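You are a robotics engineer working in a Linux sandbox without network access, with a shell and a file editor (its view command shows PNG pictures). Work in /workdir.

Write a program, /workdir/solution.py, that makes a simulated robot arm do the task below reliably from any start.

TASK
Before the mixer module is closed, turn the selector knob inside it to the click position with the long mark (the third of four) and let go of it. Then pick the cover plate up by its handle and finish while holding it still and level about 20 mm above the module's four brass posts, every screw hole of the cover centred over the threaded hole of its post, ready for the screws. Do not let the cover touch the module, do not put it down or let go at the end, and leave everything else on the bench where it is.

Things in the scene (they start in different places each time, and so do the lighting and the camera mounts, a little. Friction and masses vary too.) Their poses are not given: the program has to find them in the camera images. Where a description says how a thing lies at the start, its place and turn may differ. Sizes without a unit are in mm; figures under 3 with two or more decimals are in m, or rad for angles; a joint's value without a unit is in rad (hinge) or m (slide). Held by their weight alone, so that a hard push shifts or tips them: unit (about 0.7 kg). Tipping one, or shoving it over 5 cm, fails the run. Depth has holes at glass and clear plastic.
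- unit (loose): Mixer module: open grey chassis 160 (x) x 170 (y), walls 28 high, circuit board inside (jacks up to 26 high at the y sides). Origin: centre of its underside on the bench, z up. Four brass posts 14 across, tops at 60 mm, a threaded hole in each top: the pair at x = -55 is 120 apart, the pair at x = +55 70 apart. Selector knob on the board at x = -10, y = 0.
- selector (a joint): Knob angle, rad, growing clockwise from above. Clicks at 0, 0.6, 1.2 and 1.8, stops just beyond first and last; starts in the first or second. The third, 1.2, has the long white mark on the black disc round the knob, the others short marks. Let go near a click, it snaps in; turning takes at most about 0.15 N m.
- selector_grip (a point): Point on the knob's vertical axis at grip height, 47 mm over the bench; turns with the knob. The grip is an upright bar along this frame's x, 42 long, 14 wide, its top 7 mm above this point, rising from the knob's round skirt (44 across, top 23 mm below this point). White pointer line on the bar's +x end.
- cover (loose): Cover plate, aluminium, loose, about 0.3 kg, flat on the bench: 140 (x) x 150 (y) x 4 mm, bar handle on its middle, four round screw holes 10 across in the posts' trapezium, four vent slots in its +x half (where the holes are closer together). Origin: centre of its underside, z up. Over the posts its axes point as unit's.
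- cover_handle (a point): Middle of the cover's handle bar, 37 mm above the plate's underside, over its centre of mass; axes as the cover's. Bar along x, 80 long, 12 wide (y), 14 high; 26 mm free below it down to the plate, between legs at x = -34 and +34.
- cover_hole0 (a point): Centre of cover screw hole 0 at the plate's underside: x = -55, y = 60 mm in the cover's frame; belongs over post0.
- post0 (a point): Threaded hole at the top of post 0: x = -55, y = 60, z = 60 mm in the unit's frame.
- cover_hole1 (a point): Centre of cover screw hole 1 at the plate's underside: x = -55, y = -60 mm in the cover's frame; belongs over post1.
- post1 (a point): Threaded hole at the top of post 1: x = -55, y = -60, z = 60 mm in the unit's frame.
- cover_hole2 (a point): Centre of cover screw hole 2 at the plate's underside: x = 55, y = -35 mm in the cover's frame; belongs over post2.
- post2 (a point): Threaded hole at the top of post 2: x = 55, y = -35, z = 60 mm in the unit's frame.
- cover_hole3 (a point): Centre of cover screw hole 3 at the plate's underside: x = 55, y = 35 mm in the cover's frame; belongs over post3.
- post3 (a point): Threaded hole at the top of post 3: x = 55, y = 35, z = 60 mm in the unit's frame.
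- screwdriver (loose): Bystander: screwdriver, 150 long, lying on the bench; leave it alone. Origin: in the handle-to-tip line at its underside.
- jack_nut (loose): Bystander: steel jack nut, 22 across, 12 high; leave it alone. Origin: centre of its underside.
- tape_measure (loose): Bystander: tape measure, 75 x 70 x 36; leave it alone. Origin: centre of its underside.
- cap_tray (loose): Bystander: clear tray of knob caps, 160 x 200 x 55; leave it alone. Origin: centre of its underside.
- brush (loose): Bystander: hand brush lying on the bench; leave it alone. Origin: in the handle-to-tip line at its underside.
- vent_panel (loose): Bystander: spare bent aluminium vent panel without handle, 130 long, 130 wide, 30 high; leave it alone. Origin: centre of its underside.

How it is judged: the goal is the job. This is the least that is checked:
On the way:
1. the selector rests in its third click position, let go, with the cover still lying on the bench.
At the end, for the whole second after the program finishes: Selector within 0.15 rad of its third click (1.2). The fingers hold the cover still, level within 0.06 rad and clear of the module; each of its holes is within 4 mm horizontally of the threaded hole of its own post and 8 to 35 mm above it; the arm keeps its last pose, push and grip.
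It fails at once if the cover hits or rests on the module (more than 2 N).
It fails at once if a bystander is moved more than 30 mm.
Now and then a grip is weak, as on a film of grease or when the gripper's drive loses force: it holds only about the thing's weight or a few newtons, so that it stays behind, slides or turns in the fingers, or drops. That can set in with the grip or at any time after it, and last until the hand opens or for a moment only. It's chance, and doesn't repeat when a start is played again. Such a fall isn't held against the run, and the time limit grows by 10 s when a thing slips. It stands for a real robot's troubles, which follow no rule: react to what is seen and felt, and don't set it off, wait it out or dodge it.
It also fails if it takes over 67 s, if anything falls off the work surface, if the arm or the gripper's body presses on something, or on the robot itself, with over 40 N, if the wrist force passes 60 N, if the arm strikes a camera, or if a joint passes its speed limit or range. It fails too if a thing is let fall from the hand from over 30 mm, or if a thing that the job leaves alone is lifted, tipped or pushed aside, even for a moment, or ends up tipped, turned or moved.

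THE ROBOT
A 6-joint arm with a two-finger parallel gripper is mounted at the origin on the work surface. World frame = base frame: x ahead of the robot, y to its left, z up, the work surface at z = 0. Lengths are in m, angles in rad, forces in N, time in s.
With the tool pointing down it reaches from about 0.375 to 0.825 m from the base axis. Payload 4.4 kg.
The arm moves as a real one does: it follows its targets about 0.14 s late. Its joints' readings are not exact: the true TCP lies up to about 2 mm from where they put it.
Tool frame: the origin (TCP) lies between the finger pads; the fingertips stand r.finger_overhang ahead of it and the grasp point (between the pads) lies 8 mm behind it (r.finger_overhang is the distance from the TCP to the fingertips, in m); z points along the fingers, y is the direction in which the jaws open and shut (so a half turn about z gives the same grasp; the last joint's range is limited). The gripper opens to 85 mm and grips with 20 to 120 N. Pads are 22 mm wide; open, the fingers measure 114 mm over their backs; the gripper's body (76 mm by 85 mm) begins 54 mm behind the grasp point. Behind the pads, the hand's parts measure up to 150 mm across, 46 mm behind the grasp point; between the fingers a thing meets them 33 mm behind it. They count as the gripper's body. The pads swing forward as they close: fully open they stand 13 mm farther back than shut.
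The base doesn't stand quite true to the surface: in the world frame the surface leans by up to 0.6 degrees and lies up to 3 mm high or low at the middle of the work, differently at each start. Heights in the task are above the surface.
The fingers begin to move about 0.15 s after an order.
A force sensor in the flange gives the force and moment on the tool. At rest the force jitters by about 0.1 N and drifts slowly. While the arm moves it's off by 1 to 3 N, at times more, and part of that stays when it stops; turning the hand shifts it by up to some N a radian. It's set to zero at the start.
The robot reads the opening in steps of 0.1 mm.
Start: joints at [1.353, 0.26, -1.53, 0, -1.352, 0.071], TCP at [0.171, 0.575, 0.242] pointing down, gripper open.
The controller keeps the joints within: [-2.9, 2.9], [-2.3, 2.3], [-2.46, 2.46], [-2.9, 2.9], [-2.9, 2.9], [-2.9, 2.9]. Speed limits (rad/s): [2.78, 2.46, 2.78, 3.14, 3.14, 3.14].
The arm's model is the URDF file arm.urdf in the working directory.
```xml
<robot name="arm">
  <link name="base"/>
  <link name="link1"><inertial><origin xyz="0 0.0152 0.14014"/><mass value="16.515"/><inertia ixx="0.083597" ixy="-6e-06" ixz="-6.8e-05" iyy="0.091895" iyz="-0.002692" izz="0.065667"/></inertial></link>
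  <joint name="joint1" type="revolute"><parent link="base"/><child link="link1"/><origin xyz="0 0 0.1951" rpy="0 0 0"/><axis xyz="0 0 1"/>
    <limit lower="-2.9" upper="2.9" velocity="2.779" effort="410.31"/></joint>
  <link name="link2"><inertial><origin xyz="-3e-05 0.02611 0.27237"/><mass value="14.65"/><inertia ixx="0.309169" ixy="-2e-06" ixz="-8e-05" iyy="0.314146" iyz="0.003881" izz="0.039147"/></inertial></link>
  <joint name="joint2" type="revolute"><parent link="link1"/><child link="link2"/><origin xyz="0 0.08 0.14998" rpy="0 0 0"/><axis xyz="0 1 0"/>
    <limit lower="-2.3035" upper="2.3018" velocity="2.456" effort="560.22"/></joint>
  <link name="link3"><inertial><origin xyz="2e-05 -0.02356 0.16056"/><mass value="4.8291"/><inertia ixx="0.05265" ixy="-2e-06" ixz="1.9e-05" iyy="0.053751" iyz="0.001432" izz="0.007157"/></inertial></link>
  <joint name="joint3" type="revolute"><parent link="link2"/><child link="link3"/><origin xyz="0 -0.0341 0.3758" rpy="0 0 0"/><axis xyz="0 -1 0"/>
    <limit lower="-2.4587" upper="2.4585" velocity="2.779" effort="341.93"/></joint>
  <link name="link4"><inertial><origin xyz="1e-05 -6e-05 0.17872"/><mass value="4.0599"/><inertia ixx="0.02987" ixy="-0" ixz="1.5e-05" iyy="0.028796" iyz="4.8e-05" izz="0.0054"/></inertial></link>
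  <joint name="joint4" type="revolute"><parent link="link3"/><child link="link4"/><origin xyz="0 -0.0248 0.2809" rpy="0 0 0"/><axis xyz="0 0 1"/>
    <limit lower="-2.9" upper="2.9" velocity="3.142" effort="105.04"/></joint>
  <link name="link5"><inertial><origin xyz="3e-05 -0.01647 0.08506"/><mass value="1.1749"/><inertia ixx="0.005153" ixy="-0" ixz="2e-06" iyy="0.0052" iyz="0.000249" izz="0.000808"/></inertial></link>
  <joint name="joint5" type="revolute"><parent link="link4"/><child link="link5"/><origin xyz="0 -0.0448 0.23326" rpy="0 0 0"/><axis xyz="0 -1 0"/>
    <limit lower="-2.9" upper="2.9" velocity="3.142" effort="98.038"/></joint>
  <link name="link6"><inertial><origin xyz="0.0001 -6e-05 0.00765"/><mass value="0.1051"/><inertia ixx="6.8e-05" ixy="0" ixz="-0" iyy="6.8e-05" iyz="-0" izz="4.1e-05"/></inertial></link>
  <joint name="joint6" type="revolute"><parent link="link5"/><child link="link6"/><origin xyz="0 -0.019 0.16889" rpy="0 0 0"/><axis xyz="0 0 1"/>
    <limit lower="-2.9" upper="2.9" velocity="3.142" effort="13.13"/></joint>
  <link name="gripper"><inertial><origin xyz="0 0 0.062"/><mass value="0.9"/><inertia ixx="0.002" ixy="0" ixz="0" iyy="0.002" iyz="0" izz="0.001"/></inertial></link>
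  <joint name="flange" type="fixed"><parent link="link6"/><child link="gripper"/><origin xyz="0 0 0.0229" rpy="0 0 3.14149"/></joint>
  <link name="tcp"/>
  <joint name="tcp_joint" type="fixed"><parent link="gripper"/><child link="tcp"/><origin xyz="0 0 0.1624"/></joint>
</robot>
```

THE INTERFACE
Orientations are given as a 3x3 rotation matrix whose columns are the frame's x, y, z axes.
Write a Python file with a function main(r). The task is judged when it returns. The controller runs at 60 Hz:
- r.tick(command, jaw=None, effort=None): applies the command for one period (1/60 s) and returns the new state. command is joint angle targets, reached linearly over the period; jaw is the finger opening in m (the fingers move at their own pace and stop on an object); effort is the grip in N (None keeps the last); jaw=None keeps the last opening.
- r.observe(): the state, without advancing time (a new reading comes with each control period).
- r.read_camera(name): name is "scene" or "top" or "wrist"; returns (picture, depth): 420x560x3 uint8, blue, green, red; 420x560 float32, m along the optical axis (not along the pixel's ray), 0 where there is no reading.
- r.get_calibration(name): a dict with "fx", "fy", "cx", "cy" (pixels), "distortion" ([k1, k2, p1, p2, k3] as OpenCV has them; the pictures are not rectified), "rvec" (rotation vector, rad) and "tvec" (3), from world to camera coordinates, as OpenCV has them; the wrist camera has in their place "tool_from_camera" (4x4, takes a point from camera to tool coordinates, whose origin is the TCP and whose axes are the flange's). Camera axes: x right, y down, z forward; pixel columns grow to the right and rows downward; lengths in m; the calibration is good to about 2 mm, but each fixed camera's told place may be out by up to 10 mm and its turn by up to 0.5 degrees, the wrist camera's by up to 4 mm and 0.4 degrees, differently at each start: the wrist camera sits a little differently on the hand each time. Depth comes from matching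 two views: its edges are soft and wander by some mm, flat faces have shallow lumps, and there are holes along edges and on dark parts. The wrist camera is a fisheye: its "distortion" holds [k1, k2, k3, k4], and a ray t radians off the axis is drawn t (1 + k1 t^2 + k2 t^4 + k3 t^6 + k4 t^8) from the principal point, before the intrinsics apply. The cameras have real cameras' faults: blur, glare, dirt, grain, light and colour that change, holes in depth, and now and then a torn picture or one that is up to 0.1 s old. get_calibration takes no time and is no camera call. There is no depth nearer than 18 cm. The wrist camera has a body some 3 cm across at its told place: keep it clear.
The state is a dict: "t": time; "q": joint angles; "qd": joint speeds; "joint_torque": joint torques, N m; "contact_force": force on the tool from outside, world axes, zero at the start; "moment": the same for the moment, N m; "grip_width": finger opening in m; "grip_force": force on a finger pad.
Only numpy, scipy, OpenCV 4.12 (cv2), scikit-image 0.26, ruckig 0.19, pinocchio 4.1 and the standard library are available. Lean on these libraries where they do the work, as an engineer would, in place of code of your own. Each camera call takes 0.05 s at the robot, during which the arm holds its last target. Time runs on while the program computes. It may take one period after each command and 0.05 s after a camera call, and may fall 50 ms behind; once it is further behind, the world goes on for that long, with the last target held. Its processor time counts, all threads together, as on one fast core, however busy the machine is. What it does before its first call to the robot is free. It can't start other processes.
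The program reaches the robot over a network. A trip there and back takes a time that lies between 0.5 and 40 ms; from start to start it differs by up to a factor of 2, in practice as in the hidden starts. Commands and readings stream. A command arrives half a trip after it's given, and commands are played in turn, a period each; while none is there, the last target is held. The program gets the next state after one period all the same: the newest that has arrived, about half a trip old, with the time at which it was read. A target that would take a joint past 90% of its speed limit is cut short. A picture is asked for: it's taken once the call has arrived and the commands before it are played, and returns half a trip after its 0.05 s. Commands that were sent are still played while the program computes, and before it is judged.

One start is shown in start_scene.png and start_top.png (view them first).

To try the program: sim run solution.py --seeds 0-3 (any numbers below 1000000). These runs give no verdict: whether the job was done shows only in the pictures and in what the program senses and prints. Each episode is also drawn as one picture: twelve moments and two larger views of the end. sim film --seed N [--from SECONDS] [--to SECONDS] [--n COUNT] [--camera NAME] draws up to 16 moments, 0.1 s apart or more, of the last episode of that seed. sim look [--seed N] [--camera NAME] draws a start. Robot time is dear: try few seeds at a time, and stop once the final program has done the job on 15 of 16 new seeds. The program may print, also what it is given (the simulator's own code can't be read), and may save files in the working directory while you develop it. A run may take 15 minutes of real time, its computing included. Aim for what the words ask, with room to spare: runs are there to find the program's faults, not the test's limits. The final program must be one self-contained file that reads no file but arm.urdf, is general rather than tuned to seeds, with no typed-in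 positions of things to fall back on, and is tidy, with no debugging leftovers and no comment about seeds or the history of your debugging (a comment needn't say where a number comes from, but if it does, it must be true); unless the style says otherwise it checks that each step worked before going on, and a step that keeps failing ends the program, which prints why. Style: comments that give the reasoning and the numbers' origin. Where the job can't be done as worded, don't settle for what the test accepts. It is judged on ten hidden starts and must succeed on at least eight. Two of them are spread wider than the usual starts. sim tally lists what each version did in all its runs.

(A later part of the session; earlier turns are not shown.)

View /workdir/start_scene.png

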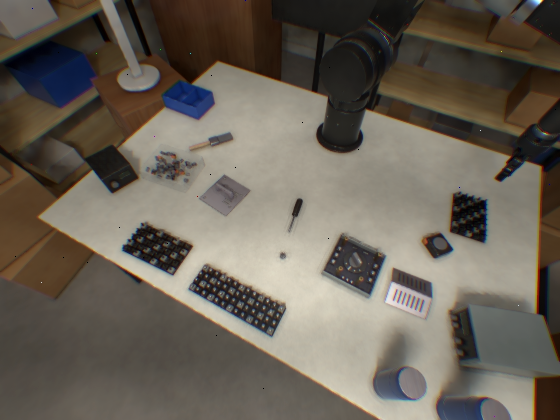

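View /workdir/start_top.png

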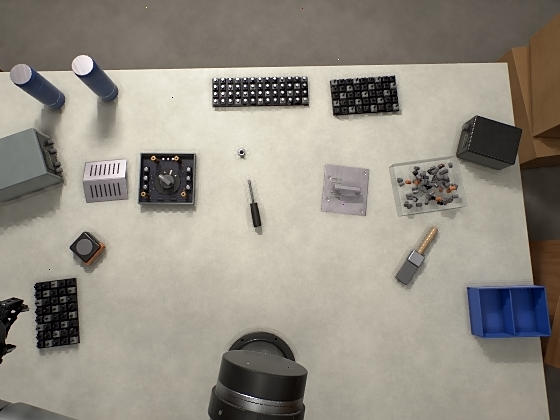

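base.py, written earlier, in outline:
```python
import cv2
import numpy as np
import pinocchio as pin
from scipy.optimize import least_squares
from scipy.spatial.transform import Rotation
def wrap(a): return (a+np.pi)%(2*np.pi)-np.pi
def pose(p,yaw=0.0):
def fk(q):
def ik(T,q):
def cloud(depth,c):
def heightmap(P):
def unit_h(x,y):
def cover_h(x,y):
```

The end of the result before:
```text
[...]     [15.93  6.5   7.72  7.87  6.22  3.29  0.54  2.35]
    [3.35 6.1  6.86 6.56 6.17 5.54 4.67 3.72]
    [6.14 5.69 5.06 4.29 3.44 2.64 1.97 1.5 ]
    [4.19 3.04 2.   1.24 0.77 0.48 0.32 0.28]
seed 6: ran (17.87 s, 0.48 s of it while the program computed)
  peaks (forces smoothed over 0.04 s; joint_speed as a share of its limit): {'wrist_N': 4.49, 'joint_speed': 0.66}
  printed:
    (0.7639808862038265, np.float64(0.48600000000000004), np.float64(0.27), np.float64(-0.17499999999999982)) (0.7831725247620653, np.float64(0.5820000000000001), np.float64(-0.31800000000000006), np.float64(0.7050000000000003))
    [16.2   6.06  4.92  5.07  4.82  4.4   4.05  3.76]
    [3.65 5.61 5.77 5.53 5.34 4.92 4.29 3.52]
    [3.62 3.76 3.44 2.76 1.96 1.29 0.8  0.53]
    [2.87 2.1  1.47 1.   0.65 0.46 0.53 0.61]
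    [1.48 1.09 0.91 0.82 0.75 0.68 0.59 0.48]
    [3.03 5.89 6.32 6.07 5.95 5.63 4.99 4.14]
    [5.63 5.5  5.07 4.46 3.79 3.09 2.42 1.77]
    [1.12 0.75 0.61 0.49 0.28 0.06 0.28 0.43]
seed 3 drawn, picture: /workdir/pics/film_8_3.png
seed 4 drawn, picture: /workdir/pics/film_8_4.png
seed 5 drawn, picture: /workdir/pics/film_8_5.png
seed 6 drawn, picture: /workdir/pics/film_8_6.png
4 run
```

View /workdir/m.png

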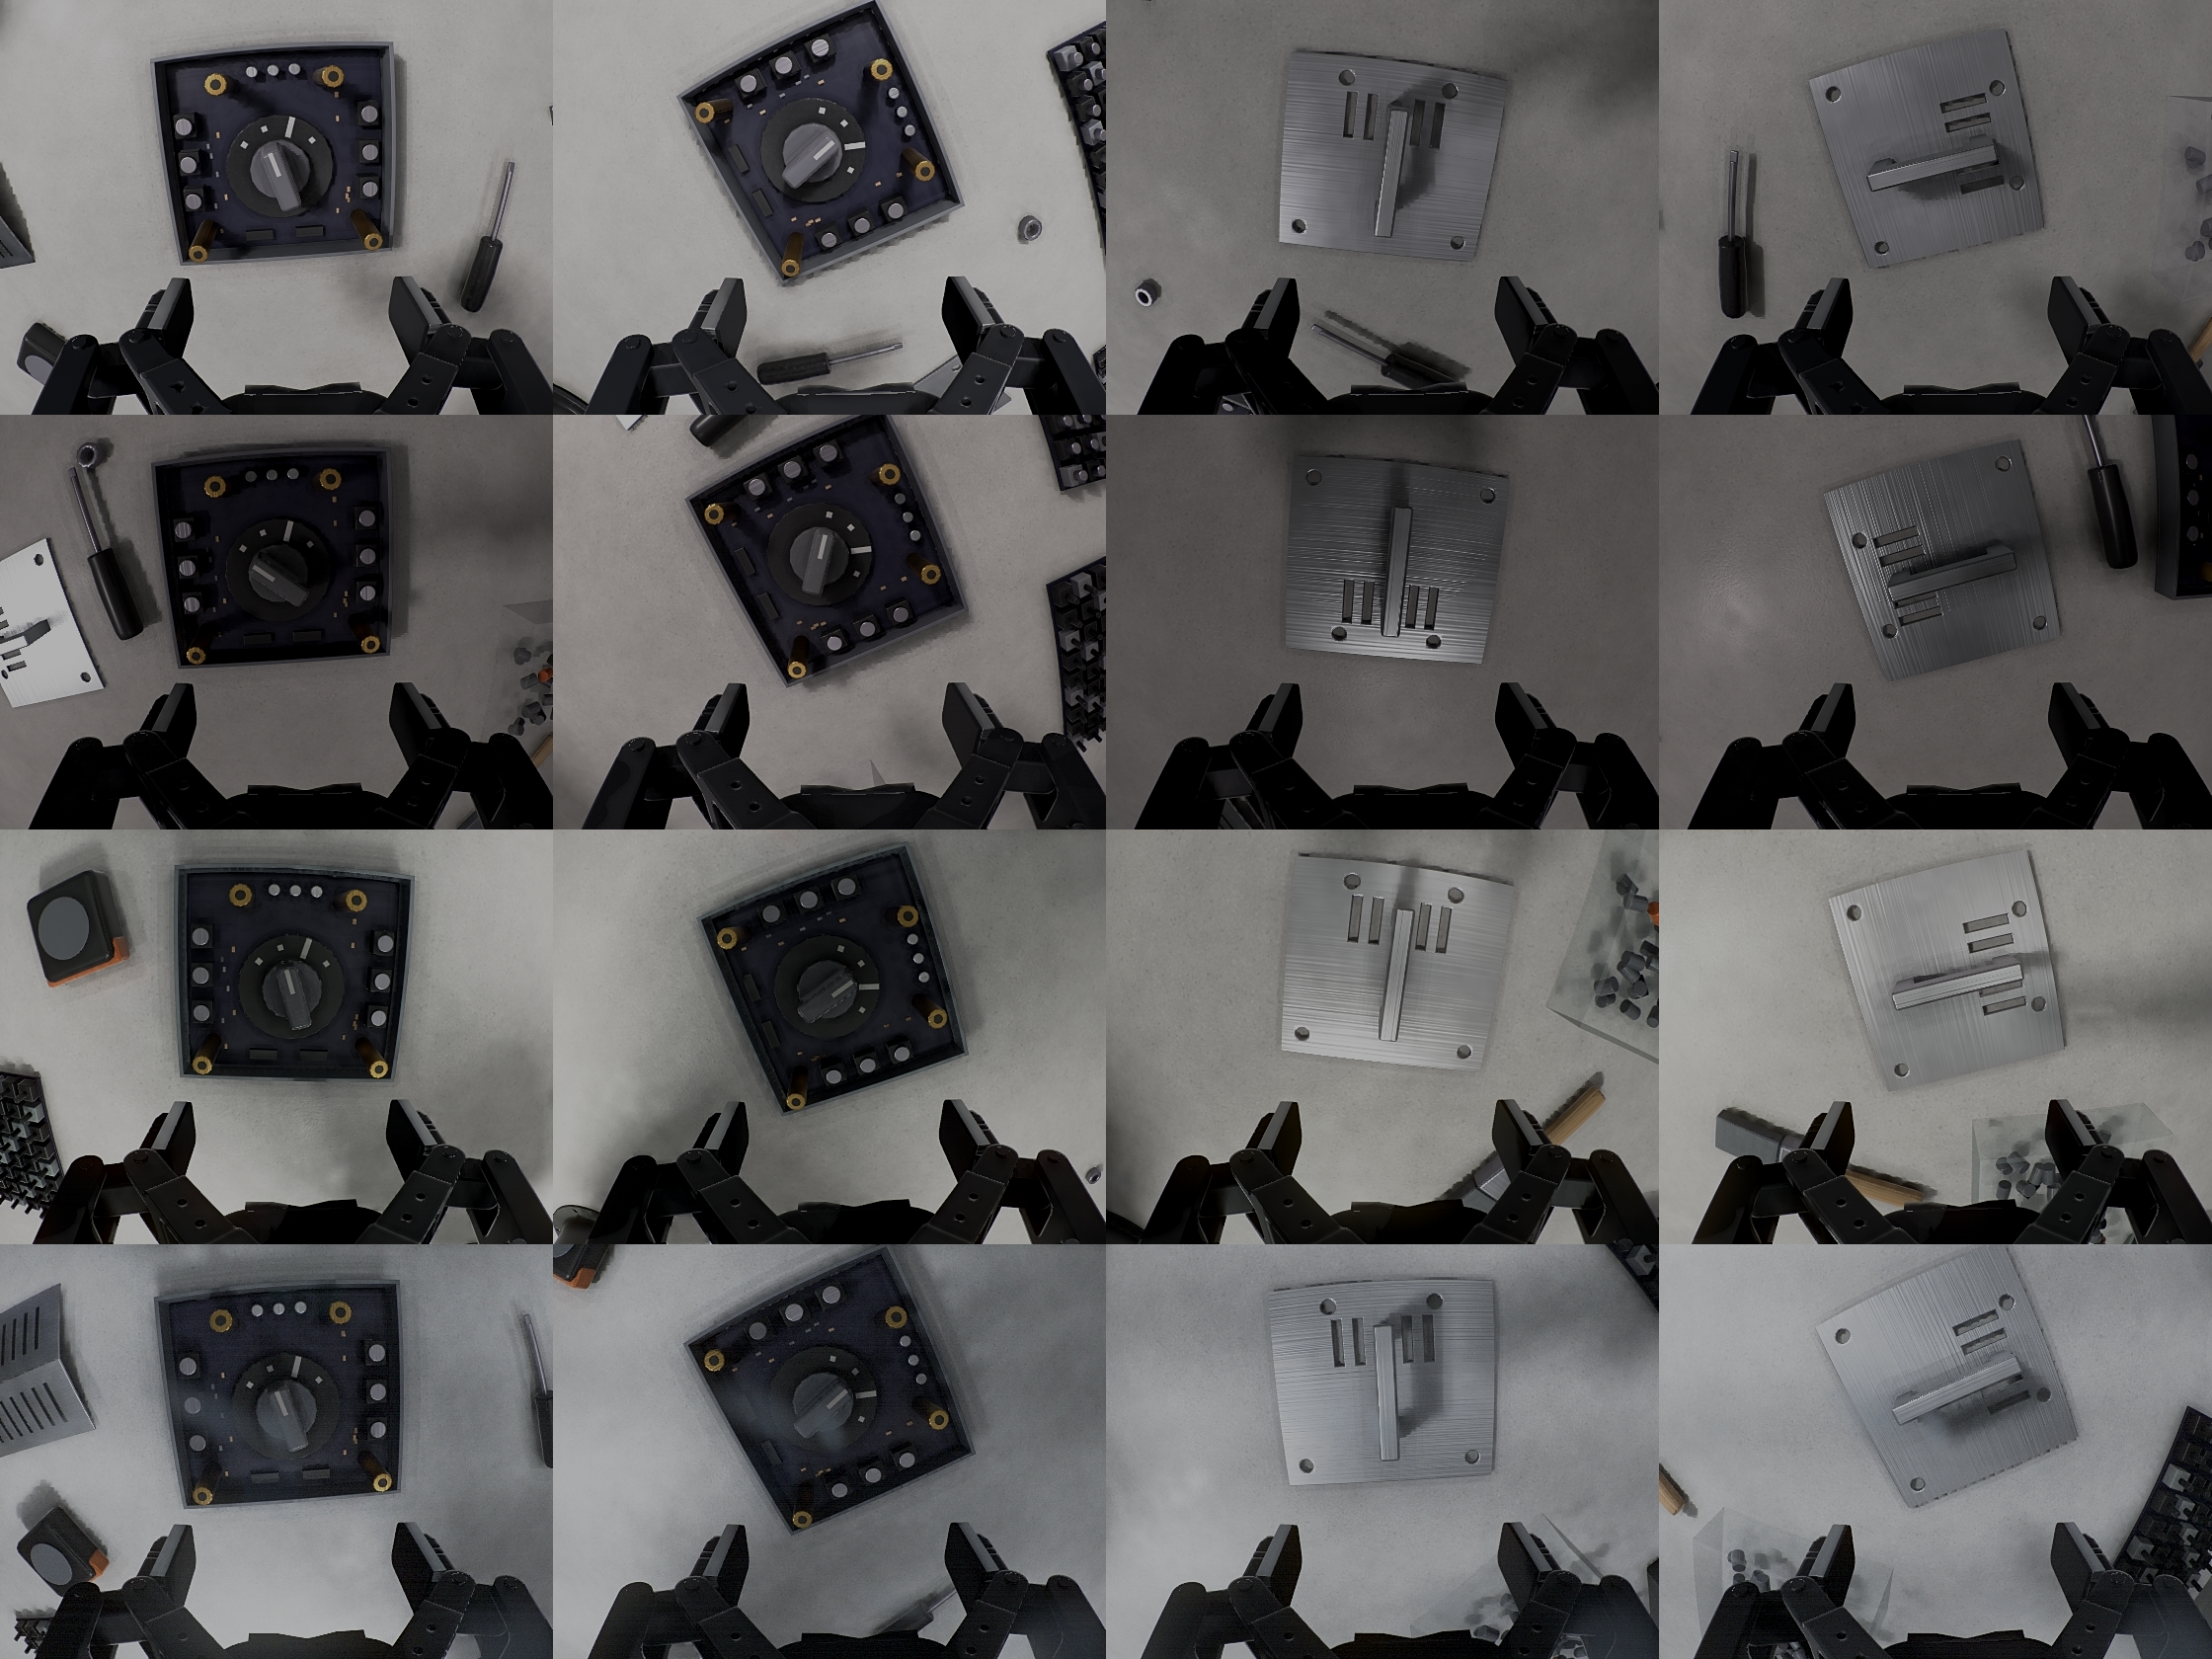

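```bash
cd /workdir; cat > v4.py <<'E'
from base import *
import pickle,glob
def proj(P,c):
    r=np.hypot(P[...,0],P[...,1]);t=np.arctan2(r,P[...,2]);d=t*(1+c['distortion'][0]*t*t)/r
    return np.stack([P[...,0]*d*c['fx']+c['cx'],P[...,1]*d*c['fy']+c['cy']],-1)
rows=[]
for f in sorted(glob.glob('d/w_*')):
    D=pickle.load(open(f,'rb'));row=[]
    for i,o,z in ((1,D['u'],.06),(1,D['u'],.012),(5,D['cv'],.004),(6,D['cv'],.004)):
        _,(im,dp),q=D['v'][i];T=np.linalg.inv(fk(q)@D['cal']['tool_from_camera'])@pose([o[1],o[2],0],o[3])
        g=(250-np.arange(500))*.0004;X,Y=np.meshgrid(g,g,indexing='ij')
        uv=proj(np.dstack([X,Y,X*0+z])@T[:3,:3].T+T[:3,3],D['cal']).astype('f4')
        a=cv2.remap(im,uv,None,cv2.INTER_CUBIC)
        if z==.012:
            a=cv2.applyColorMap(cv2.remap(np.clip((D['v'][5][1][1]-.17)/.15*255,0,255).astype('u1'),*np.meshgrid(np.linspace(100,460,500,dtype='f4'),np.linspace(0,360,500,dtype='f4')),0),cv2.COLORMAP_TURBO)
        row.append(a)
    rows.append(np.hstack(row))
cv2.imwrite('m.png',np.vstack(rows))
E
python3 v4.py
```

View /workdir/m.png

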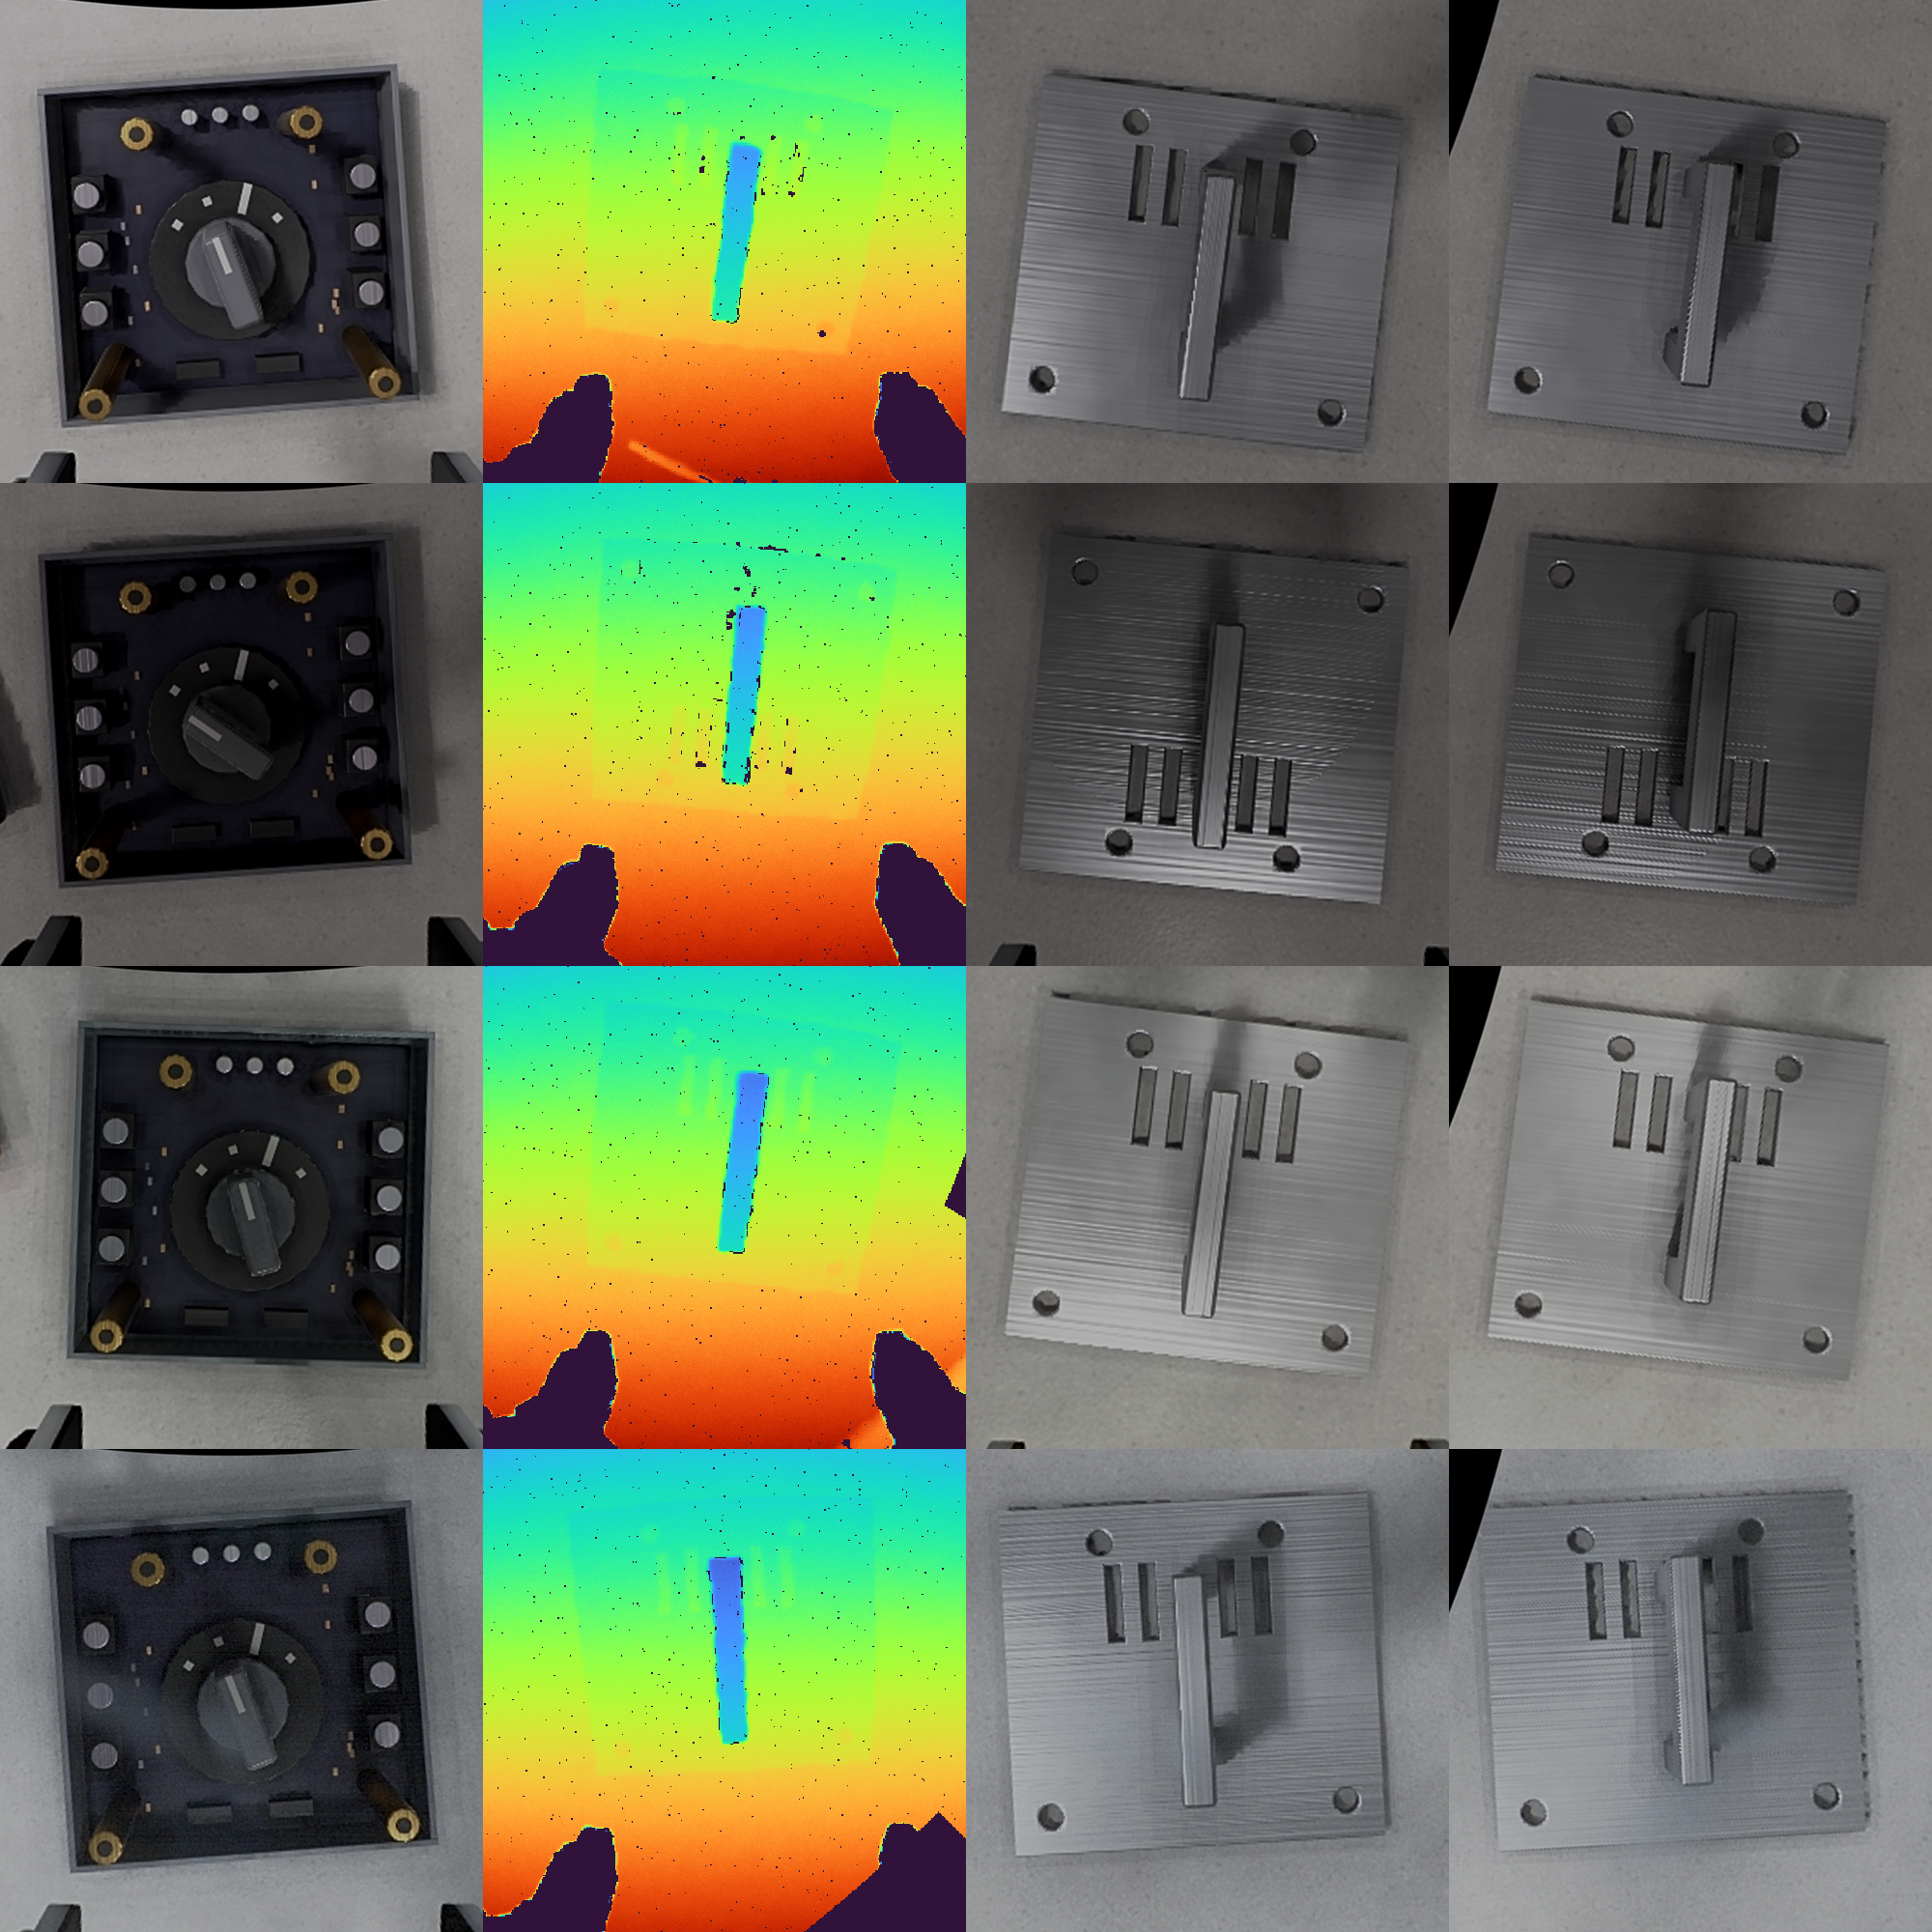

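```bash
cd /workdir; cat base.py > probe.py; cat >> probe.py <<'E'
import pickle,time
def main(r):
    q=r.observe()['q'];L=[]
    def tk(q,j=None):
        s=r.tick(q,j);L.append((q.copy(),s))
    def go(T,d,w=1.2):
        nonlocal q
        q1=ik(T,q);n=int(60*d)
        for k in range(1,n+1):
            s=k/n;tk(q+(q1-q)*s**3*(10-15*s+6*s*s))
        q=q1
        for k in range(int(w*60)): tk(q)
    go(pose([.55,.15,.2],0)@DOWN,1.5)
    go(pose([.55,.15,.15],0)@DOWN,.6)
    go(pose([.55,.15,.25],0)@DOWN,.8)
    go(pose([.55,.15,.15],0)@DOWN,2)
    go(pose([.55,.15,.15],1.2)@DOWN,1.2)
    go(pose([.585,.15,.15],1.2)@DOWN,1.)
    go(pose([.585,.153,.15],1.2)@DOWN,.4)
    for k in range(60): tk(q,.035)
    for k in range(50): tk(q,.0)
    pickle.dump(L,open(f'd/l.pkl','wb'))
E
sim run probe.py --seeds 7; cat > v5.py <<'E'
from base import *
import pickle
L=pickle.load(open('d/l.pkl','rb'))
np.set_printoptions(linewidth=200,suppress=True,precision=2)
for k in range(0,len(L),8):
    q,s=L[k];qd=L[max(k-9,0)][0]
    print(f"{s['t']:.2f}",fk(q)[:3,3]*1e3,(fk(s['q'])-fk(qd))[:3,3]*1e3,(s['q']-qd)*1e3,s['contact_force'],s['grip_width'])
E
python3 v5.py
```

```text
seed 7: ran (19.03 s)
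  peaks (forces smoothed over 0.04 s; joint_speed as a share of its limit): {'wrist_N': 1.56, 'joint_speed': 0.57}
seed 7 drawn, picture: /workdir/pics/film_9_7.png
1 run
0.02 [170.82 574.85 241.72] [-0.02  0.01  0.01] [ 0.03 -0.    0.01  0.01 -0.01 -0.  ] [-0.05  0.11 -0.04] 0.085436
0.15 [175.73 573.12 241.36] [-0.02  0.    0.  ] [ 0.02 -0.    0.    0.03 -0.01  0.  ] [-0.06 -0.06 -0.18] 0.085436
0.28 [199.16 564.2  239.64] [ 1.18 -0.18  0.27] [-2.02  0.27  0.86  0.04 -0.58  1.26] [-1.55  0.32 -0.24] 0.085436
0.42 [246.19 542.73 236.07] [ 5.59 -0.7   1.44] [-9.36  1.76  4.98  0.04 -2.7   3.98] [-1.34  0.64 -0.26] 0.085436
0.55 [311.87 503.63 230.78] [ 9.32 -2.27  1.28] [-16.04   2.35   5.36   0.05  -1.52   6.1 ] [-1.69  0.43  0.06] 0.085436
0.68 [384.26 444.92 224.28] [11.2  -5.27  0.83] [-20.92   2.     4.05   0.04  -1.07   7.31] [-2.33  0.66 -1.3 ] 0.085436
0.82 [449.61 371.1  217.36] [11.42 -8.01  0.9 ] [-23.76   1.65   3.76   0.03  -0.97   7.43] [1.09 0.04 0.37] 0.085436
0.95 [498.32 293.35 210.88] [ 9.83 -9.8   0.99] [-23.84   1.56   3.84   0.04  -1.32   6.47] [ 0.51 -1.24  0.81] 0.085436
1.08 [528.24 225.45 205.61] [ 7.18 -9.78  1.12] [-21.01   1.54   4.08   0.03  -1.98   4.61] [ 0.64 -1.63 -0.84] 0.085436
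1.22 [543.22 178.09 202.07] [ 4.6  -7.89  1.35] [-15.92   1.55   4.57   0.04  -2.85   2.24] [ 2.   -3.67 -0.75] 0.085436
1.35 [548.94 154.85 200.36] [ 2.78 -4.87  1.63] [-9.77  1.61  5.21  0.04 -3.7  -0.09] [-0.72 -4.1  -0.08] 0.085436
1.48 [550.   150.01 200.  ] [ 1.89 -1.81  1.77] [-4.17  1.74  5.64  0.06 -3.67 -1.43] [-0.12 -3.33  0.21] 0.085436
1.62 [550. 150. 200.] [0.83 0.62 1.03] [ 0.5   1.37  3.7   0.08 -2.05 -1.06] [-0.66 -2.58  0.22] 0.085436
1.75 [550. 150. 200.] [0.25 0.49 0.38] [ 0.62  0.77  1.67  0.07 -1.05 -0.34] [-0.38 -2.72  0.46] 0.085436
1.88 [550. 150. 200.] [0.09 0.44 0.24] [ 0.62  0.31  0.87  0.08 -0.56 -0.16] [-0.65 -2.6   0.14] 0.085436
2.02 [550. 150. 200.] [0.03 0.4  0.19] [ 0.61  0.09  0.5   0.06 -0.3  -0.08] [-0.35 -2.78  0.15] 0.085436
2.15 [550. 150. 200.] [-0.05  0.38  0.08] [ 0.61  0.05  0.24  0.07 -0.17 -0.04] [-0.44 -2.45 -0.08] 0.085436
2.28 [550. 150. 200.] [-0.09  0.37  0.02] [ 0.62  0.05  0.1   0.08 -0.09 -0.03] [-0.56 -2.56 -0.18] 0.085436
2.42 [550. 150. 200.] [-0.09  0.36  0.01] [ 0.61  0.04  0.07  0.08 -0.06 -0.01] [-0.72 -2.56  0.08] 0.085436
2.55 [550. 150. 200.] [-0.1   0.36 -0.01] [ 0.61  0.05  0.04  0.08 -0.04  0.  ] [-0.53 -2.49  0.15] 0.085436
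2.68 [550. 150. 200.] [-0.11  0.35 -0.03] [ 0.6   0.04  0.01  0.08 -0.01 -0.  ] [-0.53 -2.45 -0.28] 0.085436
2.82 [550.11 150.04 197.29] [-0.05  0.38 -0.05] [ 0.61  0.04 -0.05  0.08  0.26  0.01] [-0.29 -2.61 -0.02] 0.085436
2.95 [550.49 150.17 182.58] [1.46 0.91 0.25] [ 0.62 -1.62 -1.38  0.06  6.01 -0.01] [-0.48 -2.92  0.78] 0.085436
3.08 [550.41 150.14 162.55] [2.82 1.4  2.9 ] [ 0.62 -7.15 -2.47  0.06  9.23 -0.02] [ 0.18 -2.76  0.56] 0.085436
3.22 [550.05 150.02 151.07] [ 0.1   0.42 -0.03] [ 0.6  -3.06 -3.71  0.06  4.73  0.  ] [-0.01 -3.11  0.35] 0.085436
3.35 [550. 150. 150.] [-3.3  -0.78 -4.64] [ 0.61  5.57 -3.15  0.09 -1.54 -0.  ] [-0.58 -3.11 -0.77] 0.085436
3.48 [550. 150. 150.] [-2.79 -0.6  -5.14] [ 0.61  7.32 -2.11  0.07 -0.65 -0.  ] [-0.47 -3.15 -0.07] 0.085436
3.62 [550. 150. 150.] [-2.3  -0.42 -4.27] [ 0.62  5.78 -2.11  0.07 -0.04 -0.01] [-0.76 -2.85 -0.02] 0.085436
3.75 [550. 150. 150.] [-1.56 -0.16 -2.12] [ 0.62  2.   -2.09  0.08  0.04 -0.02] [-0.96 -3.1  -0.29] 0.085436
3.88 [550. 150. 150.] [-1.01 -0.4  -0.76] [-0.12 -0.41 -2.09  0.08  0.03  0.  ] [-0.68 -2.89 -0.29] 0.085436
4.02 [550. 150. 150.] [-0.91 -0.6  -0.62] [-0.51 -0.66 -2.1   0.07  0.04 -0.  ] [-0.46 -2.75 -0.44] 0.085436
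4.15 [550. 150. 150.] [-0.9  -0.61 -0.62] [-0.52 -0.65 -2.1   0.08  0.04 -0.  ] [-0.67 -2.65 -0.42] 0.085436
4.28 [550. 150. 150.] [-0.9  -0.6  -0.62] [-0.51 -0.65 -2.09  0.07  0.03 -0.02] [-0.52 -2.9  -0.54] 0.085436
4.42 [550. 150. 150.] [-0.91 -0.61 -0.62] [-0.52 -0.66 -2.1   0.06  0.03 -0.01] [-0.58 -2.91 -0.47] 0.085436
4.55 [550.02 150.01 150.22] [-0.83 -0.58 -0.55] [-0.51 -0.65 -1.95  0.07  0.04 -0.  ] [-0.63 -2.83 -0.46] 0.085436
4.68 [550.65 150.23 158.13] [ 0.49 -0.11  0.59] [-0.53 -0.65  0.48  0.08  0.16 -0.01] [-0.44 -2.68 -0.77] 0.085436
4.82 [551.85 150.66 180.65] [ 0.4  -0.14  1.36] [-0.51 -0.18  2.65  0.08 -3.24 -0.01] [-1.04 -2.75 -0.86] 0.085436
4.95 [552.05 150.73 211.22] [-0.28 -0.38  2.7 ] [-0.51 -0.85  4.6   0.08 -8.33  0.  ] [-0.41 -2.94 -0.8 ] 0.085436
5.08 [550.96 150.34 237.17] [1.39 0.2  4.62] [-0.52 -3.28  5.59  0.07 -5.24  0.01] [-0.53 -2.1   0.26] 0.085436
5.22 [550.08 150.03 249.03] [3.26 0.87 5.65] [-0.51 -5.58  4.9   0.06  1.26  0.01] [-0.32 -3.47  0.69] 0.085436
5.35 [550. 150. 250.] [3.11 0.82 4.3 ] [-0.51 -5.37  2.44  0.07  4.49 -0.  ] [-0.45 -3.29  0.37] 0.085436
5.48 [550. 150. 250.] [1.58 0.28 2.92] [-0.51 -4.23  1.03  0.09  2.06 -0.01] [-0.19 -2.69 -0.46] 0.085436
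5.62 [550. 150. 250.] [1.12 0.11 2.69] [-0.51 -3.83  1.02  0.07  0.8  -0.  ] [-0.3  -2.77 -0.12] 0.085436
5.75 [550. 150. 250.] [ 0.79 -0.01  1.46] [-0.53 -1.66  1.03  0.07  0.38  0.01] [-0.19 -2.76  0.29] 0.085436
5.88 [550. 150. 250.] [ 0.57 -0.08  0.43] [-0.51  0.15  1.03  0.07  0.21 -0.02] [-0.12 -2.62  0.13] 0.085436
6.02 [550. 150. 250.] [ 0.51 -0.1   0.23] [-0.52  0.48  1.02  0.09  0.11 -0.01] [-0.11 -2.78  0.24] 0.085436
6.15 [550. 150. 250.] [ 0.5  -0.1   0.24] [-0.51  0.48  1.03  0.08  0.07 -0.01] [-0.03 -2.58  0.24] 0.085436
6.28 [550. 150. 250.] [ 0.48 -0.11  0.24] [-0.52  0.48  1.02  0.07  0.04 -0.01] [-0.36 -2.76  0.08] 0.085436
6.42 [550. 150. 250.] [ 0.48 -0.11  0.23] [-0.52  0.48  1.02  0.08  0.02  0.  ] [-0.35 -2.67  0.2 ] 0.085436
6.55 [550.   150.   249.98] [ 0.48 -0.12  0.24] [-0.52  0.47  1.03  0.07  0.01 -0.01] [-0.11 -2.66  0.28] 0.085436
6.68 [550.06 150.02 249.32] [ 0.48 -0.12  0.25] [-0.53  0.47  1.04  0.06  0.    0.01] [-0.32 -2.7   0.19] 0.085436
6.82 [550.26 150.09 246.87] [ 0.43 -0.13  0.75] [-0.53  0.06  1.58  0.09 -0.97  0.  ] [-0.2  -2.55  0.36] 0.085436
6.95 [550.63 150.23 242.01] [-0.57 -0.49  1.27] [-0.51 -0.23  2.29  0.07 -5.   -0.  ] [-1.29 -3.13  0.61] 0.085436
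7.08 [551.12 150.4  234.59] [-0.4  -0.43 -0.38] [-0.52  0.53 -0.16  0.07 -1.05 -0.  ] [-0.59 -3.02  0.75] 0.085436
7.22 [551.62 150.58 224.9 ] [-0.41 -0.42 -1.79] [-0.52  1.55 -1.81  0.09  1.52  0.  ] [-0.37 -2.69  0.71] 0.085436
7.35 [552.   150.71 213.49] [-0.13 -0.33 -2.28] [-0.52  2.1  -2.17  0.07  3.12  0.  ] [ 0.1  -2.43  0.34] 0.085436
7.48 [552.16 150.77 201.15] [-0.06 -0.3  -2.51] [-0.51  2.25 -2.48  0.07  3.96 -0.01] [-0.43 -2.94  0.12] 0.085436
7.62 [552.06 150.73 188.76] [-0.16 -0.34 -2.65] [-0.52  2.28 -2.75  0.09  4.21  0.  ] [-0.16 -2.53  0.42] 0.085436
7.75 [551.72 150.61 177.17] [-0.26 -0.38 -2.63] [-0.51  2.3  -2.7   0.07  4.03  0.  ] [-0.18 -2.65 -0.2 ] 0.085436
7.88 [551.24 150.44 167.16] [-0.32 -0.4  -2.39] [-0.53  2.16 -2.39  0.08  3.47  0.01] [-0.59 -2.57  0.63] 0.085436
8.02 [550.74 150.26 159.33] [-0.34 -0.41 -1.95] [-0.52  1.78 -1.94  0.07  2.65 -0.  ] [-0.46 -2.9   0.68] 0.085436
8.15 [550.33 150.12 153.98] [-0.3  -0.39 -1.39] [-0.52  1.27 -1.39  0.08  1.73 -0.01] [-0.84 -2.79 -0.01] 0.085436
8.28 [550.09 150.03 151.05] [-0.19 -0.35 -0.77] [-0.52  0.69 -0.78  0.08  0.81  0.  ] [-0.26 -3.19  0.14] 0.085436
8.42 [550.01 150.   150.07] [-0.06 -0.31 -0.22] [-0.51  0.17 -0.25  0.07  0.1  -0.01] [-0.41 -2.66  0.29] 0.085436
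8.55 [550. 150. 150.] [ 0.12 -0.25  0.2 ] [-0.52 -0.24  0.14  0.06 -0.2  -0.  ] [-0.19 -3.07  0.55] 0.085436
8.68 [550. 150. 150.] [ 0.24 -0.21  0.3 ] [-0.53 -0.34  0.23  0.08 -0.03 -0.  ] [-0.44 -3.13  0.37] 0.085436
8.82 [550. 150. 150.] [ 0.22 -0.08  0.29] [-0.3  -0.33  0.23  0.07  0.01 -0.01] [-0.38 -3.13  0.41] 0.085436
8.95 [550. 150. 150.] [0.11 0.35 0.3 ] [ 0.47 -0.35  0.24  0.08  0.01 -0.  ] [-0.39 -3.17  0.24] 0.085436
9.08 [550. 150. 150.] [0.09 0.4  0.3 ] [ 0.58 -0.35  0.22  0.07  0.01  0.  ] [-0.33 -2.78  0.25] 0.085436
9.22 [550. 150. 150.] [0.09 0.41 0.3 ] [ 0.58 -0.34  0.23  0.08  0.01 -0.01] [-0.39 -3.09  0.34] 0.085436
9.35 [550. 150. 150.] [0.09 0.4  0.3 ] [ 0.57 -0.35  0.23  0.07  0.01  0.01] [-0.36 -2.94  0.35] 0.085436
9.48 [550. 150. 150.] [0.1 0.4 0.3] [ 0.57 -0.34  0.23  0.07  0.01  0.  ] [-0.34 -2.91  0.38] 0.085436
9.62 [550. 150. 150.] [0.09 0.4  0.3 ] [ 0.56 -0.34  0.23  0.07  0.01 -0.02] [-0.33 -2.95  0.18] 0.085436
9.75 [550. 150. 150.] [-0.01  0.37 -0.02] [0.57 0.21 0.23 0.08 0.01 0.  ] [-0.4  -2.89  0.27] 0.085436
9.88 [550. 150. 150.] [-0.13  0.32 -0.4 ] [ 0.57  0.89  0.23  0.08  0.03 -1.21] [-0.19 -3.09  0.25] 0.085436
10.02 [550. 150. 150.] [-0.13  0.31 -0.41] [  0.55   0.91   0.23   0.07   0.02 -21.24] [-0.19 -2.27  0.28] 0.085436
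10.15 [550. 150. 150.] [-0.13  0.33 -0.41] [  0.58   0.91   0.24   0.08   0.01 -37.86] [-0.34 -2.9  -0.15] 0.085436
10.28 [550. 150. 150.] [-0.13  0.32 -0.41] [  0.57   0.9    0.23   0.07   0.01 -46.06] [ 0.12 -1.83  0.35] 0.085436
10.42 [550. 150. 150.] [-0.14  0.32 -0.41] [  0.57   0.89   0.23   0.08   0.02 -44.  ] [-0.04 -1.76  0.84] 0.085436
10.55 [550. 150. 150.] [-0.14  0.32 -0.41] [  0.57   0.9    0.23   0.07   0.01 -32.63] [ 0.13 -1.59  1.14] 0.085436
10.68 [550. 150. 150.] [-0.13  0.32 -0.42] [  0.57   0.92   0.23   0.08   0.03 -15.53] [-0.47 -0.51  0.79] 0.085436
10.82 [550. 150. 150.] [-0.13  0.32 -0.41] [0.56 0.91 0.24 0.08 0.01 1.27] [-0.25  0.02  0.43] 0.085436
10.95 [550. 150. 150.] [-0.14  0.32 -0.41] [0.57 0.9  0.23 0.09 0.01 9.03] [ 0.37 -0.1   0.18] 0.085436
11.08 [550. 150. 150.] [-0.13  0.31 -0.41] [0.56 0.91 0.24 0.06 0.01 3.24] [0.27 0.09 0.08] 0.085436
11.22 [550. 150. 150.] [-0.62  0.15 -0.85] [ 0.57  0.92 -0.69  0.07  0.01  0.92] [ 0.06 -0.27  0.14] 0.085436
11.35 [550. 150. 150.] [-0.88  0.05 -1.08] [ 0.57  0.91 -1.19  0.07  0.01  0.38] [ 0.18 -0.2   0.23] 0.085436
11.48 [550. 150. 150.] [-0.88  0.05 -1.08] [ 0.57  0.91 -1.18  0.07  0.    0.19] [ 0.36 -0.26  0.3 ] 0.085436
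11.62 [550. 150. 150.] [-0.88  0.06 -1.07] [ 0.58  0.9  -1.18  0.08  0.02  0.12] [ 0.37 -0.32  0.09] 0.085436
11.75 [550. 150. 150.] [-0.88  0.05 -1.08] [ 0.57  0.91 -1.18  0.06  0.01  0.07] [ 0.45 -0.2   0.28] 0.085436
11.88 [550. 150. 150.] [-0.88  0.05 -1.08] [ 0.55  0.91 -1.18  0.08  0.01  0.05] [ 0.35 -0.16  0.26] 0.085436
12.02 [550. 150. 150.] [-0.88  0.06 -1.07] [ 0.57  0.9  -1.18  0.07  0.01  0.02] [ 0.45 -0.22  0.22] 0.085436
12.15 [550.04 150.   150.  ] [-0.88  0.05 -1.08] [ 0.56  0.91 -1.18  0.07  0.01  0.01] [ 0.53 -0.32  0.01] 0.085436
12.28 [551.62 150.04 150.05] [-0.89  0.06 -1.07] [ 0.59  0.86 -1.22  0.07  0.02 -0.14] [ 0.62 -0.3   0.07] 0.085436
12.42 [556.55 150.12 150.18] [-1.65  0.19 -0.83] [ 1.25 -1.7  -3.81  0.07  0.71 -0.6 ] [-0.   -0.41 -0.04] 0.085436
12.55 [564.32 150.2  150.29] [0.66 1.69 1.36] [ 2.35 -3.43 -1.3   0.07  3.22 -0.97] [-0.72 -0.07 -0.34] 0.085436
12.68 [572.95 150.18 150.28] [3.38 1.74 1.6 ] [ 0.88  0.78  4.33  0.08  4.18 -1.02] [0.06 0.46 0.2 ] 0.085436
12.82 [580.08 150.1  150.15] [ 2.32  0.54 -1.06] [-0.45  5.96  5.2   0.08  1.93 -0.78] [ 0.05 -0.2   0.02] 0.085436
12.95 [584.08 150.02 150.03] [ 0.93 -0.09 -2.52] [-0.68  6.84  3.31  0.08  1.14 -0.35] [-0.46  0.11  0.06] 0.085436
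13.08 [585. 150. 150.] [ 0.35 -0.06 -1.56] [-0.32  3.63  1.33  0.08  0.87  0.06] [-0.16 -0.18  0.18] 0.085436
13.22 [585. 150. 150.] [-0.04  0.03 -0.63] [ 0.03  1.   -0.04  0.08  0.54  0.12] [-0.1  -0.33 -0.18] 0.085436
13.35 [585. 150. 150.] [-0.14  0.   -0.61] [ 0.04  0.96 -0.06  0.06  0.25  0.01] [-0.22 -0.19  0.05] 0.085436
13.48 [585. 150. 150.] [-0.18 -0.01 -0.61] [ 0.04  0.96 -0.06  0.07  0.13 -0.01] [-0.34 -0.37  0.01] 0.085436
13.62 [585. 150. 150.] [-0.21 -0.03 -0.62] [ 0.03  0.96 -0.07  0.06  0.07 -0.01] [-0.05 -0.27  0.15] 0.085436
13.75 [585. 150. 150.] [-0.22 -0.02 -0.62] [ 0.05  0.98 -0.07  0.08  0.04 -0.  ] [-0.23 -0.08 -0.08] 0.085436
13.88 [585. 150. 150.] [-0.23 -0.02 -0.61] [ 0.04  0.95 -0.07  0.07  0.02 -0.01] [-0.08 -0.27  0.09] 0.085436
14.02 [585. 150. 150.] [-0.22 -0.02 -0.61] [ 0.04  0.95 -0.07  0.08  0.02  0.  ] [-0.09 -0.46 -0.02] 0.085436
14.15 [585. 150. 150.] [-0.23 -0.02 -0.61] [ 0.05  0.95 -0.07  0.07  0.01  0.  ] [-0.21 -0.2   0.07] 0.085436
14.28 [585. 150. 150.] [-0.23 -0.02 -0.62] [ 0.04  0.97 -0.08  0.07  0.01 -0.  ] [-0.18 -0.09 -0.03] 0.085436
14.42 [585.   150.46 150.  ] [-0.23 -0.02 -0.62] [ 0.05  0.96 -0.07  0.08  0.   -0.01] [ 0.03 -0.25 -0.02] 0.085436
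14.55 [585.   152.17 150.  ] [-0.28 -0.35 -0.62] [-0.45  0.78 -0.31  0.08 -0.08 -0.5 ] [-0.09 -0.28  0.05] 0.085436
14.68 [585. 153. 150.] [ 0.02 -1.9  -0.28] [-3.04 -0.24 -0.89  0.08 -0.05 -1.86] [-0.29 -0.37 -0.27] 0.085436
14.82 [585. 153. 150.] [ 1.02 -2.53  0.68] [-4.56 -0.88  0.31  0.08  0.04 -1.45] [ 0.08 -0.55  0.03] 0.085436
14.95 [585. 153. 150.] [ 0.83 -1.42  0.77] [-2.71 -0.89  0.51  0.07 -0.01 -0.77] [ 0.13 -0.6  -0.34] 0.085436
15.08 [585. 153. 150.] [ 0.57 -0.4   0.79] [-0.97 -0.91  0.51  0.07 -0.   -0.43] [ 0.12 -0.55  0.12] 0.085436
15.22 [585. 153. 150.] [0.45 0.01 0.77] [-0.26 -0.9   0.5   0.08 -0.   -0.23] [ 0.29 -0.59 -0.23] 0.085436
15.35 [585. 153. 150.] [0.43 0.12 0.78] [-0.08 -0.9   0.49  0.08  0.01 -0.13] [ 0.18 -0.74 -0.23] 0.085436
15.48 [585. 153. 150.] [0.42 0.14 0.78] [-0.04 -0.9   0.5   0.07 -0.01 -0.08] [ 0.24 -0.75 -0.06] 0.085436
15.62 [585. 153. 150.] [0.42 0.15 0.77] [-0.03 -0.89  0.5   0.07  0.   -0.04] [-0.12 -0.65 -0.23] 0.085436
15.75 [585. 153. 150.] [0.42 0.16 0.78] [-0.01 -0.91  0.5   0.07 -0.01 -0.03] [ 0.03 -0.63 -0.17] 0.085436
15.88 [585. 153. 150.] [0.42 0.17 0.78] [-0.   -0.9   0.51  0.08  0.01 -0.01] [-0.01 -0.66 -0.15] 0.085436
16.02 [585. 153. 150.] [0.41 0.17 0.77] [ 0.   -0.89  0.5   0.08 -0.01 -0.01] [-0.04 -0.55 -0.18] 0.085436
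16.15 [585. 153. 150.] [0.41 0.16 0.78] [-0.01 -0.91  0.49  0.08 -0.01 -0.01] [ 0.11 -0.56  0.03] 0.073246
16.28 [585. 153. 150.] [0.42 0.17 0.77] [ 0.   -0.89  0.51  0.08  0.01 -0.  ] [ 0.12 -0.58 -0.3 ] 0.054060000000000004
16.42 [585. 153. 150.] [0.42 0.16 0.78] [-0.01 -0.9   0.5   0.08 -0.01  0.  ] [-0.07 -0.53 -0.09] 0.035404
16.55 [585. 153. 150.] [0.42 0.17 0.78] [ 0.   -0.89  0.51  0.07 -0.01  0.  ] [ 0.04 -0.45 -0.34] 0.03498
16.68 [585. 153. 150.] [0.41 0.17 0.78] [ 0.01 -0.9   0.51  0.08 -0.01 -0.  ] [ 0.11 -0.46 -0.09] 0.03498
16.82 [585. 153. 150.] [0.42 0.16 0.78] [-0.01 -0.91  0.5   0.07  0.01  0.  ] [ 0.07 -0.52 -0.21] 0.03498
16.95 [585. 153. 150.] [0.41 0.16 0.78] [-0.01 -0.9   0.5   0.07 -0.01  0.01] [-0.08 -0.36 -0.15] 0.03498
17.08 [585. 153. 150.] [0.41 0.17 0.77] [-0.   -0.9   0.5   0.08 -0.   -0.  ] [ 0.16 -0.61 -0.37] 0.031482
17.22 [585. 153. 150.] [0.42 0.16 0.78] [-0.01 -0.9   0.51  0.06  0.   -0.  ] [ 0.22 -0.7  -0.04] 0.01166
17.35 [585. 153. 150.] [0.41 0.16 0.76] [-0.   -0.88  0.5   0.07 -0.01 -0.01] [ 0.07 -0.58 -0.12] 0.0
17.48 [585. 153. 150.] [0.41 0.16 0.77] [-0.01 -0.9   0.49  0.08  0.    0.01] [ 0.02 -0.64 -0.2 ] 0.0
17.62 [585. 153. 150.] [0.42 0.17 0.78] [-0.   -0.91  0.5   0.08  0.01  0.  ] [ 0.08 -0.49 -0.13] 0.0
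```

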